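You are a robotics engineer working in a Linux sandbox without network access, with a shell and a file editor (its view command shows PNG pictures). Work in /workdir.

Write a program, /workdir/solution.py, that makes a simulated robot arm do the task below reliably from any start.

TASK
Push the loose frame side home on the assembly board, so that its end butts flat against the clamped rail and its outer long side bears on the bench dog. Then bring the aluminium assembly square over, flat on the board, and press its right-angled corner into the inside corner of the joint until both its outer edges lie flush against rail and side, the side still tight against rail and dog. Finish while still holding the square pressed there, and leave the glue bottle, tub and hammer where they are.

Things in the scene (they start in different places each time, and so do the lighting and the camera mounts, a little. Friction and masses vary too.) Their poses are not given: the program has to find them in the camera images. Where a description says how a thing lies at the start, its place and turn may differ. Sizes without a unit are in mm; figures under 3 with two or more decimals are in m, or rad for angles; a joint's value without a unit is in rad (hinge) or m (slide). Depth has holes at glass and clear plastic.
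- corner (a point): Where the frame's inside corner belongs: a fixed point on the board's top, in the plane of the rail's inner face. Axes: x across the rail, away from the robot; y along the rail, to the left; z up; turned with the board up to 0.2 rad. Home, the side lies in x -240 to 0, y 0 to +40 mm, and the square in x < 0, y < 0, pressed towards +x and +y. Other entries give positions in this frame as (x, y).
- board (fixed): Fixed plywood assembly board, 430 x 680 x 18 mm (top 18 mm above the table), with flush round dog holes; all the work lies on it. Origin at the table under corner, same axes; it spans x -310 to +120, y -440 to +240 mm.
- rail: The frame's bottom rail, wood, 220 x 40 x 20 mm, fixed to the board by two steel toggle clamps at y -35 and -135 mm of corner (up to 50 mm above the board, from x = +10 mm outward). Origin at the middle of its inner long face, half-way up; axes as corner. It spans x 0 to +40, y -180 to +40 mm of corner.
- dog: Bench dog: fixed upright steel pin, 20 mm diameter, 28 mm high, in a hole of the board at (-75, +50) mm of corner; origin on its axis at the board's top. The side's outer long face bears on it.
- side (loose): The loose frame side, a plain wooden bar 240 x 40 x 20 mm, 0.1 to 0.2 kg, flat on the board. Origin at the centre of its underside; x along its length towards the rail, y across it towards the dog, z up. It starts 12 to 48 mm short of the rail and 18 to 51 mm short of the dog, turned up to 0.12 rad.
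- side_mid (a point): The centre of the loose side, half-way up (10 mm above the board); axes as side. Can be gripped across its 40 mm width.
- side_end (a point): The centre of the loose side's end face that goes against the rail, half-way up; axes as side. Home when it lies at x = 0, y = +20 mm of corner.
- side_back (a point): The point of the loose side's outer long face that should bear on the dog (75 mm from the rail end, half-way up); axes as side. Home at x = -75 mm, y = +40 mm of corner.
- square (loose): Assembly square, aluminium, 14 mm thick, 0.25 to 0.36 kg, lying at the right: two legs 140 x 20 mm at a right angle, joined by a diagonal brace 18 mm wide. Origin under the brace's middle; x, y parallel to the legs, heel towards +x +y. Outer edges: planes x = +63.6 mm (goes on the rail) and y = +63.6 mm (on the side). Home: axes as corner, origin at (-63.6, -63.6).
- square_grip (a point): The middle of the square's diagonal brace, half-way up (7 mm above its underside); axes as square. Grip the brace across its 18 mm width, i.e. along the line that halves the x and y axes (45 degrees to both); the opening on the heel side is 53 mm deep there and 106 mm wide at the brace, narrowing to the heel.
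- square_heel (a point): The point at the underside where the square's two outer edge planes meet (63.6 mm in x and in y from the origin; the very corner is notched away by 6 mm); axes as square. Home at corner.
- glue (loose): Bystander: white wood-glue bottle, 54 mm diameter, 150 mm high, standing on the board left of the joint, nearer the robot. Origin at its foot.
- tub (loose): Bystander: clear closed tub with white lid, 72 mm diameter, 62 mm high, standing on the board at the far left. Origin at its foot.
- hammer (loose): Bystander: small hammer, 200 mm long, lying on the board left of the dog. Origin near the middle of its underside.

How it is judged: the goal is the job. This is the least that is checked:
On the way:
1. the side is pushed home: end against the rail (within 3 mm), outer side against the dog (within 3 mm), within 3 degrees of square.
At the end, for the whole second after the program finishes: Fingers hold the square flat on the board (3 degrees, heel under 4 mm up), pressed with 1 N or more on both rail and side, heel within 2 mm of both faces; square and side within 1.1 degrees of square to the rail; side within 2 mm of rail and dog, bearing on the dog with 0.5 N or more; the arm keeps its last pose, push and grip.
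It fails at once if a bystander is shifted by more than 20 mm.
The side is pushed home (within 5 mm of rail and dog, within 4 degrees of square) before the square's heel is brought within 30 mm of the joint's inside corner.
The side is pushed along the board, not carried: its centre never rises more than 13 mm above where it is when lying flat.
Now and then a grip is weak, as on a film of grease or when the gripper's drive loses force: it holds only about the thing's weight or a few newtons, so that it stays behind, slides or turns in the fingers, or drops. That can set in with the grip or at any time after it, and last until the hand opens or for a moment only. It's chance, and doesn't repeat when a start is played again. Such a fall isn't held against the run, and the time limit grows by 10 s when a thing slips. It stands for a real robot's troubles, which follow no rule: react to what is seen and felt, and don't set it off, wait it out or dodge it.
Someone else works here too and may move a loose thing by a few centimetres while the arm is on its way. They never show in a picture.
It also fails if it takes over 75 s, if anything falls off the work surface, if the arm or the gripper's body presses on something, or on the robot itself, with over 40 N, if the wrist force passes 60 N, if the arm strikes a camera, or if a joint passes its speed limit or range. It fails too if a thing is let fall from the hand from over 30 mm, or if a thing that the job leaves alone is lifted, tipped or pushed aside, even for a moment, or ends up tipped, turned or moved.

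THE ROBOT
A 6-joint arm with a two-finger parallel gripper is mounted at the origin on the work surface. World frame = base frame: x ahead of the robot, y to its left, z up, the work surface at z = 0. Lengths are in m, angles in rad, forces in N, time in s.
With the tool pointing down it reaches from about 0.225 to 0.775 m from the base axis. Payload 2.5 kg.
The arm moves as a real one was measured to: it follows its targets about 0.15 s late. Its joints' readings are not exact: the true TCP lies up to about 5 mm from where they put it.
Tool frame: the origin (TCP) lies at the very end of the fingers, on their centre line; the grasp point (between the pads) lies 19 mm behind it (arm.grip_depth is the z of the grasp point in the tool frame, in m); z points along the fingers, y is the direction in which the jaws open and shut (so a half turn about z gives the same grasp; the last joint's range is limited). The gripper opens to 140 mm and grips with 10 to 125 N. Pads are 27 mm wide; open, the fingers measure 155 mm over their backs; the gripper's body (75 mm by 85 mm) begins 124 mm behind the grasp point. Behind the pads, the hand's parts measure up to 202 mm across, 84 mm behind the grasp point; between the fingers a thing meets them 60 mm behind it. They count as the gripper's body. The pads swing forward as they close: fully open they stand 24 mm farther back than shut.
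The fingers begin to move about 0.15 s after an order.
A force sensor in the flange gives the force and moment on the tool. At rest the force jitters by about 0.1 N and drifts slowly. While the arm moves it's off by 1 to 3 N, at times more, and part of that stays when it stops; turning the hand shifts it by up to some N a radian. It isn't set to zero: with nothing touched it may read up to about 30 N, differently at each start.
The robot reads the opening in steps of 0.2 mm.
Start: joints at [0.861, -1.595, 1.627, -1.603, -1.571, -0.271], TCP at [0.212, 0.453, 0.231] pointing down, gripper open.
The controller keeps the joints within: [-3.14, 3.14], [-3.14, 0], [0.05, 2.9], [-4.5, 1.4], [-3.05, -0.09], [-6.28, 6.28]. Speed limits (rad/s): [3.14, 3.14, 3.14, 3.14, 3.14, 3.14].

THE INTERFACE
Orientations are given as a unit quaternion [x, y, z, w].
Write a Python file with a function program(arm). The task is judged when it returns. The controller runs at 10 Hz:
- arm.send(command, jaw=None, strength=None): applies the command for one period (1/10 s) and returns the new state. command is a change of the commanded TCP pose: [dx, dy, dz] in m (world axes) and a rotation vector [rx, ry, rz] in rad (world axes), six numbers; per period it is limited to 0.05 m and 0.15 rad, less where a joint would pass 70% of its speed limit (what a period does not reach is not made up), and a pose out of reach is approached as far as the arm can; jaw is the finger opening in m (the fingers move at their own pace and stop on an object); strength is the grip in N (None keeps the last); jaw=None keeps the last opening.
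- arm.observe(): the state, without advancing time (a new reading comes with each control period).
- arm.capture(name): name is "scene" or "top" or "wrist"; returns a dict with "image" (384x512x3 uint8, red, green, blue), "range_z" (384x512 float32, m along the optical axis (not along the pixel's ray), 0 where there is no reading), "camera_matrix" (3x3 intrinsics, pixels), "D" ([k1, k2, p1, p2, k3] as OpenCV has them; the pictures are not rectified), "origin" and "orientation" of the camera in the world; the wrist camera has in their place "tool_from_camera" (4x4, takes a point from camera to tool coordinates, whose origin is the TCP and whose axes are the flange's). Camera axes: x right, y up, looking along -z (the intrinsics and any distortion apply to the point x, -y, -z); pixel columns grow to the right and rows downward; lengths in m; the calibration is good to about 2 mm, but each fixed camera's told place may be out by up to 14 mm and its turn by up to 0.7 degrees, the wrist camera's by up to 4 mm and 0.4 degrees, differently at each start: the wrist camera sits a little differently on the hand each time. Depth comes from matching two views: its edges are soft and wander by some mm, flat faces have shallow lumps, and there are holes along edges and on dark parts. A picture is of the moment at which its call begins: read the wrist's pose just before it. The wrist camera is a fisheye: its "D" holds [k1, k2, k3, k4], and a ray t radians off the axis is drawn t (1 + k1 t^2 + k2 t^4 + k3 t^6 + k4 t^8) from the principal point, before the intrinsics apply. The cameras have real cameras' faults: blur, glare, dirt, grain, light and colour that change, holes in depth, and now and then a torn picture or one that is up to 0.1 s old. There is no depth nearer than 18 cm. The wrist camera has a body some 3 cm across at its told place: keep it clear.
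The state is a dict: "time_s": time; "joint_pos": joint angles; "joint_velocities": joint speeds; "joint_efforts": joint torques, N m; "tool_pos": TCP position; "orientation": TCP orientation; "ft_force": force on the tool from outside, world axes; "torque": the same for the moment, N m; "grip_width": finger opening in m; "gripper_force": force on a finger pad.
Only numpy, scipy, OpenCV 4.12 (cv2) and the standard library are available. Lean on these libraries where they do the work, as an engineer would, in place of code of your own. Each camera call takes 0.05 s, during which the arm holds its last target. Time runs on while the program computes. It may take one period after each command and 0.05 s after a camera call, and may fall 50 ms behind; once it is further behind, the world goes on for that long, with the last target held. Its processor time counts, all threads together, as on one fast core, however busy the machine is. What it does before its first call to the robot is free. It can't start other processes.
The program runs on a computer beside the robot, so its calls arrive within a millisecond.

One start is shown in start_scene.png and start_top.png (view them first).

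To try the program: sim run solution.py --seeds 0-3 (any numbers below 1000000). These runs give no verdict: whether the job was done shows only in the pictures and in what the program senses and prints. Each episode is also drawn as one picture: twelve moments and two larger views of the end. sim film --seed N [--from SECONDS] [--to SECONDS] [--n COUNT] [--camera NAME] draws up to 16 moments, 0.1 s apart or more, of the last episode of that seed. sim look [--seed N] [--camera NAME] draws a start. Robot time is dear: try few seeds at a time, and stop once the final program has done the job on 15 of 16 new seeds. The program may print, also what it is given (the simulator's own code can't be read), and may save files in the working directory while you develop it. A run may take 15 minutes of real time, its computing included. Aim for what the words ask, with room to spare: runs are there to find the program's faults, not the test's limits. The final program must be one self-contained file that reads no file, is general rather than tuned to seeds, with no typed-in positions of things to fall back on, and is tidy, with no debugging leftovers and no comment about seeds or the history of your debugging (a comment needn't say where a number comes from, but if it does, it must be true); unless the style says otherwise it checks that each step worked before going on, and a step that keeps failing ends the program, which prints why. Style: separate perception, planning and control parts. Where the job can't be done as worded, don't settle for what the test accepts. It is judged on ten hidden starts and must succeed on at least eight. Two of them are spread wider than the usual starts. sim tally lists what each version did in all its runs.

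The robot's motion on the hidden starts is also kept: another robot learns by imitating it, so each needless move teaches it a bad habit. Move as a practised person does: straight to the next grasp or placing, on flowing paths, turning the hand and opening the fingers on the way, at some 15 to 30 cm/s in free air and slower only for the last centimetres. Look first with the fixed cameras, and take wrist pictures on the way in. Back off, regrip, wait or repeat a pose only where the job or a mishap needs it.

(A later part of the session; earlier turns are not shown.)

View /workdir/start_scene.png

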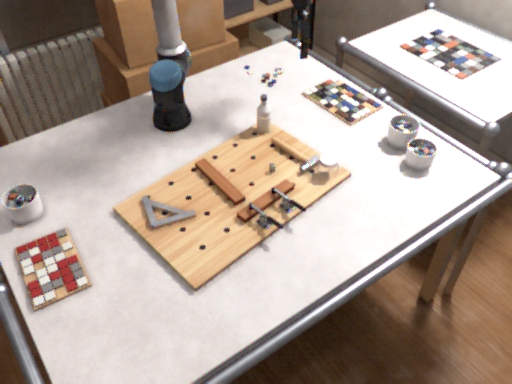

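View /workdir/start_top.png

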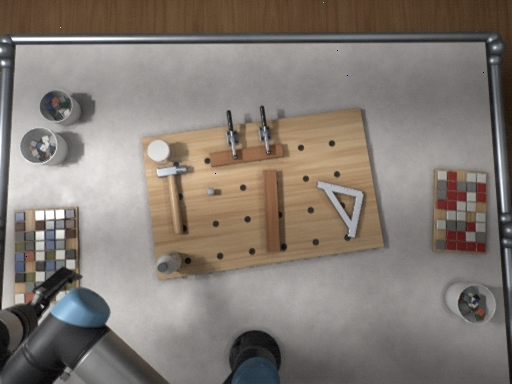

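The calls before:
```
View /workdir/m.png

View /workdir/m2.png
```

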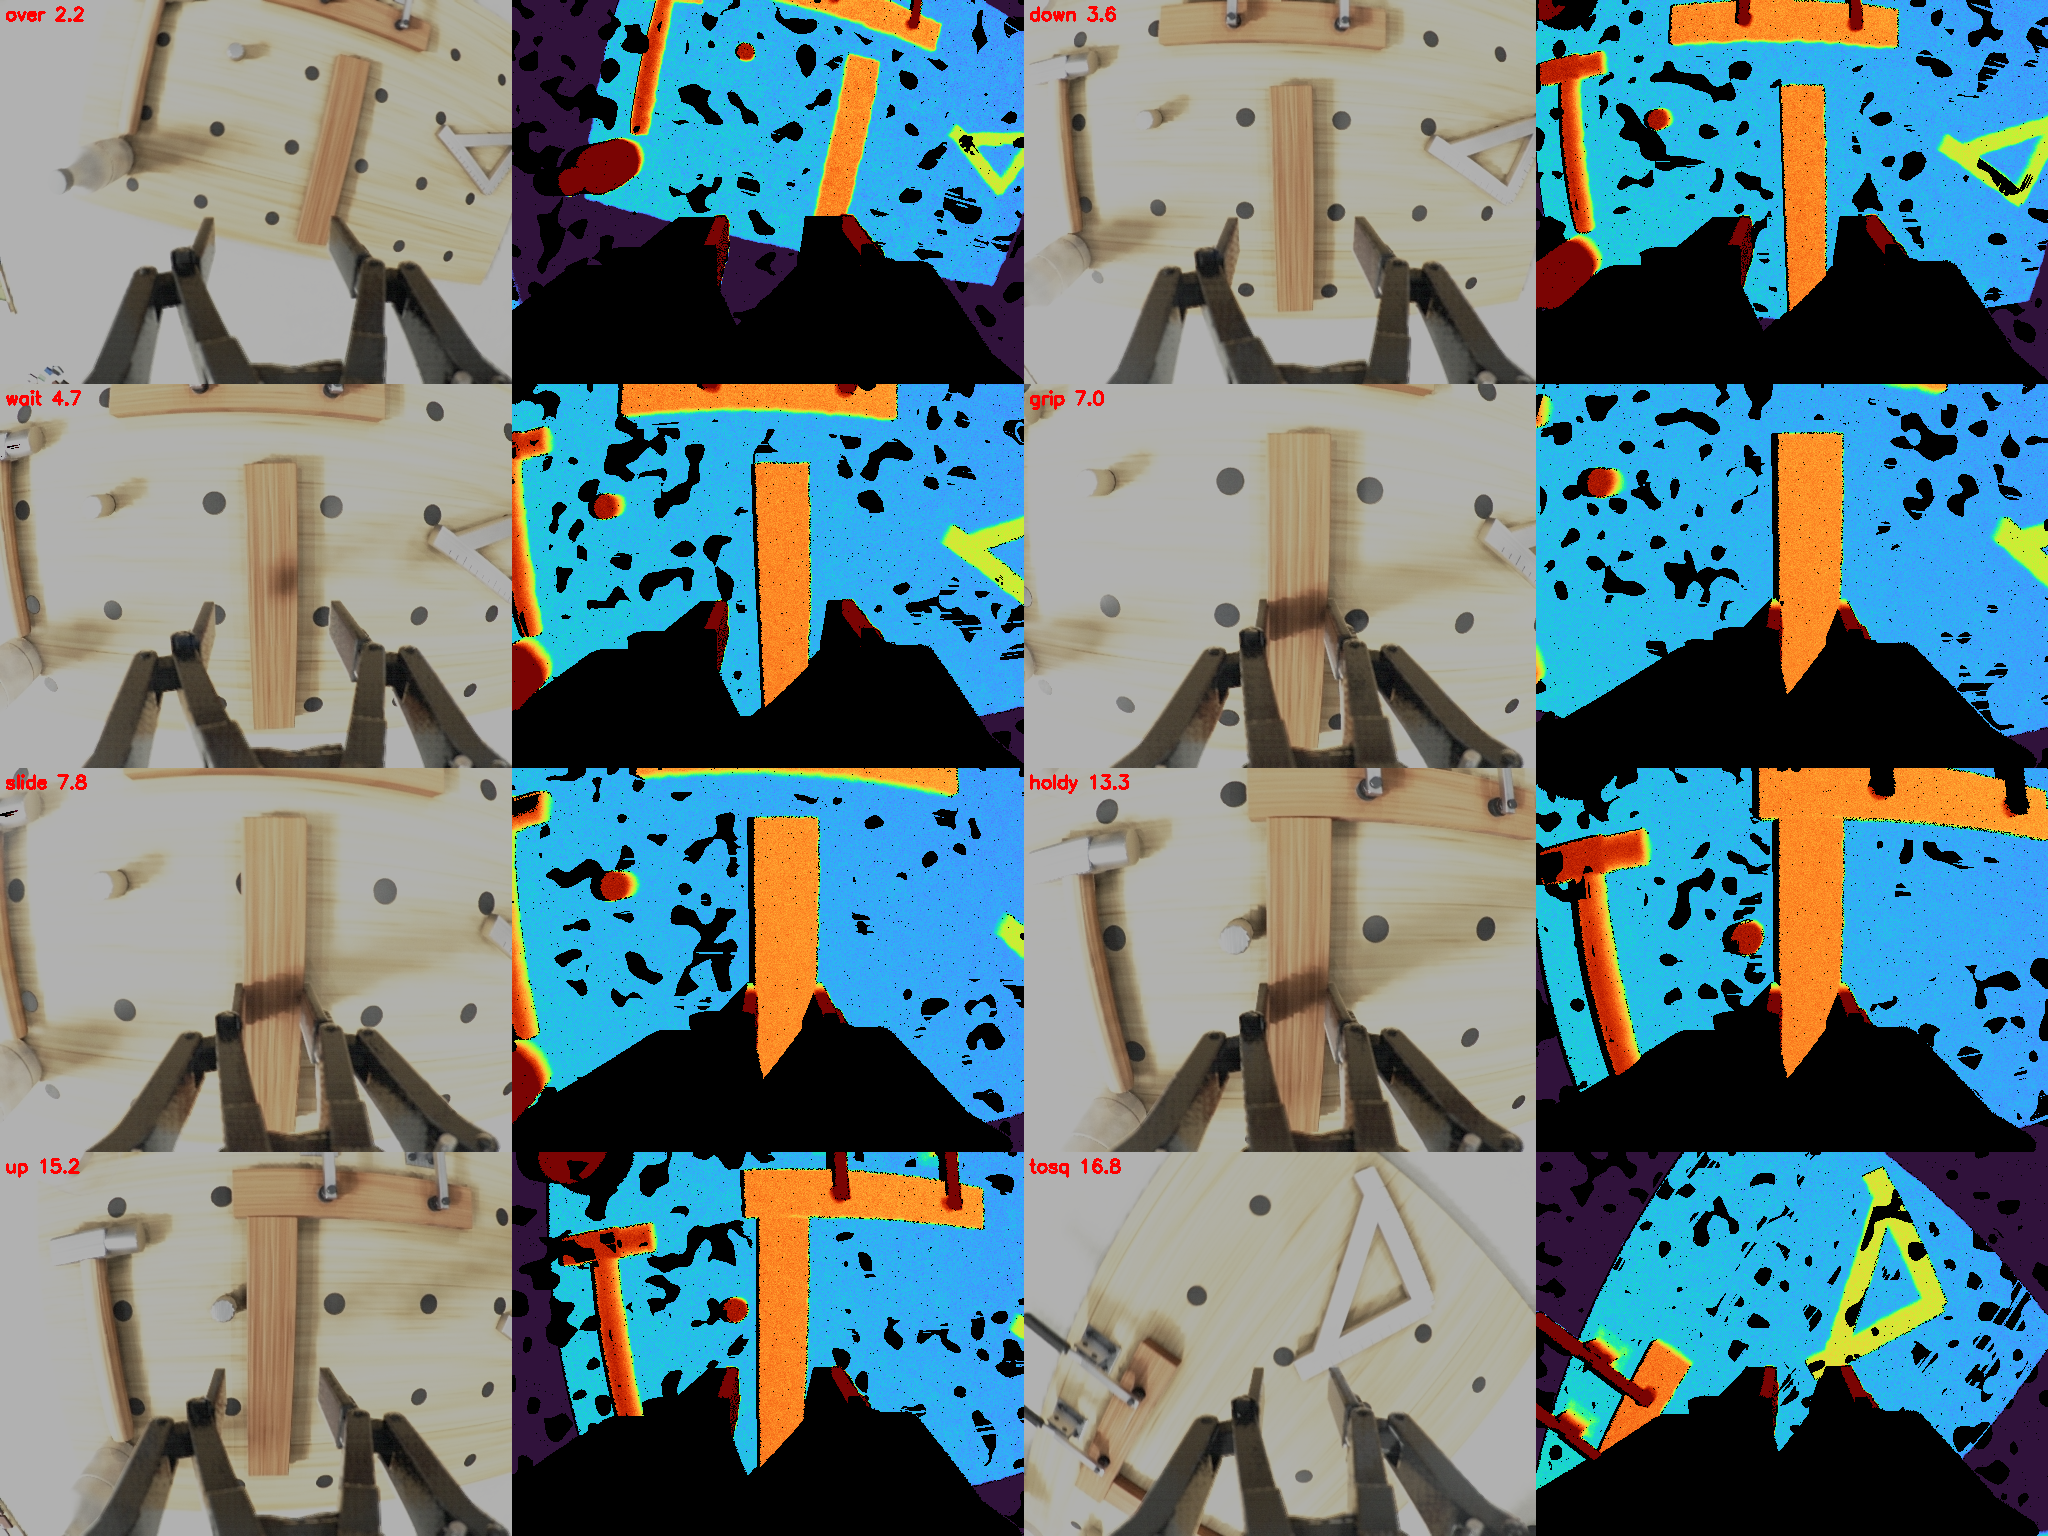

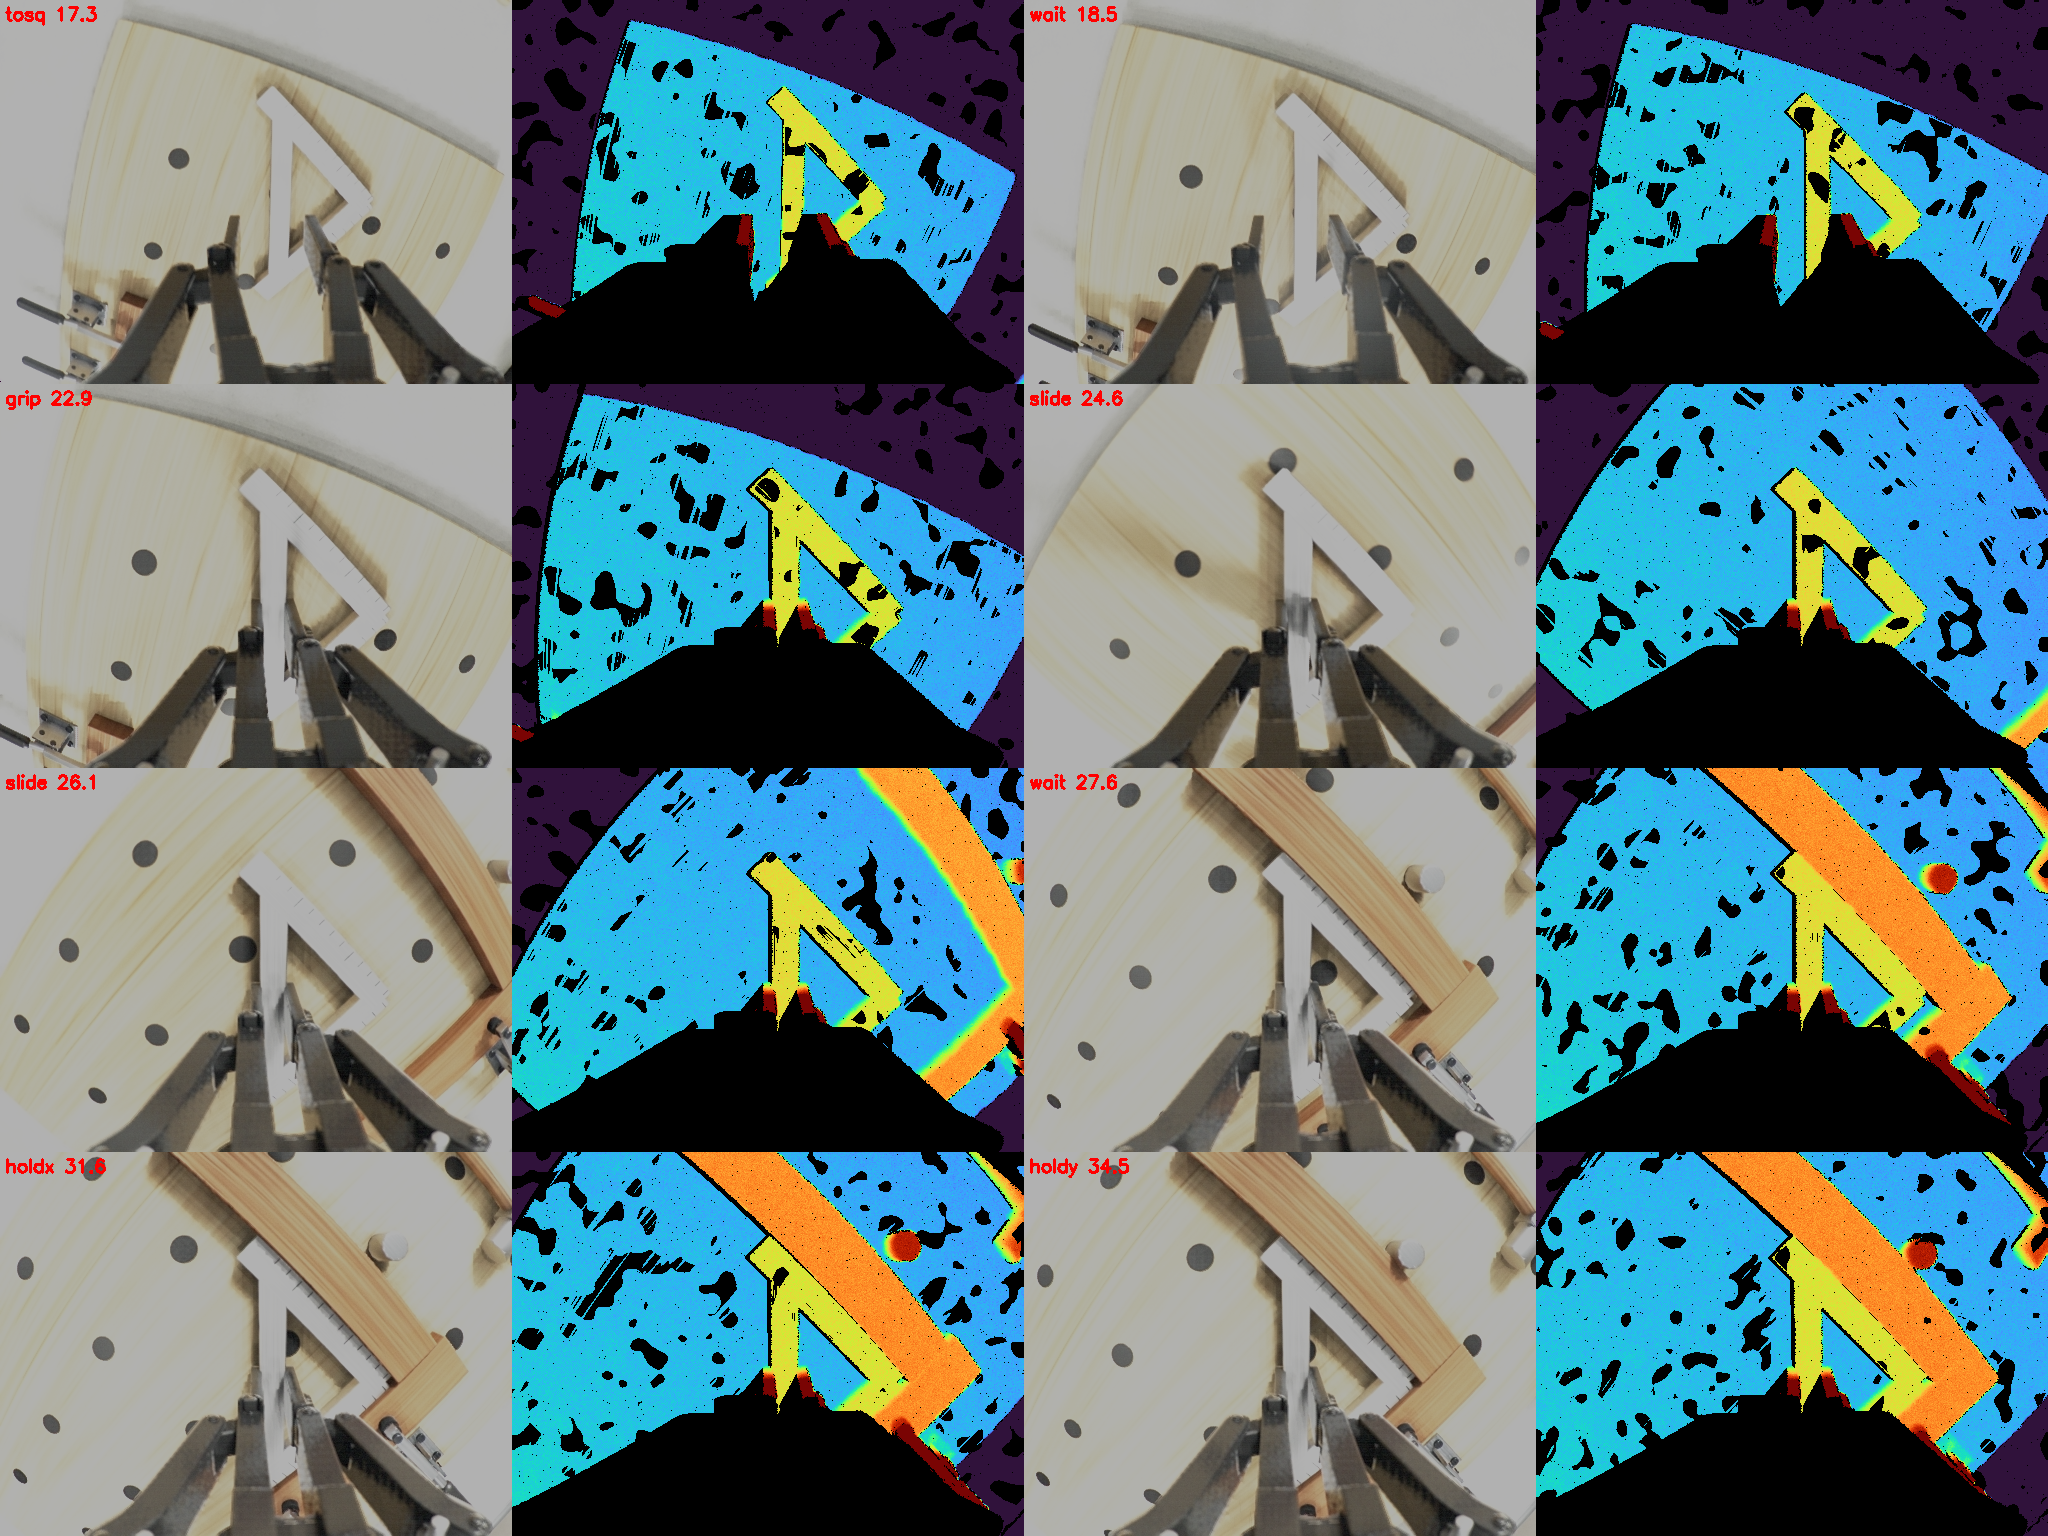

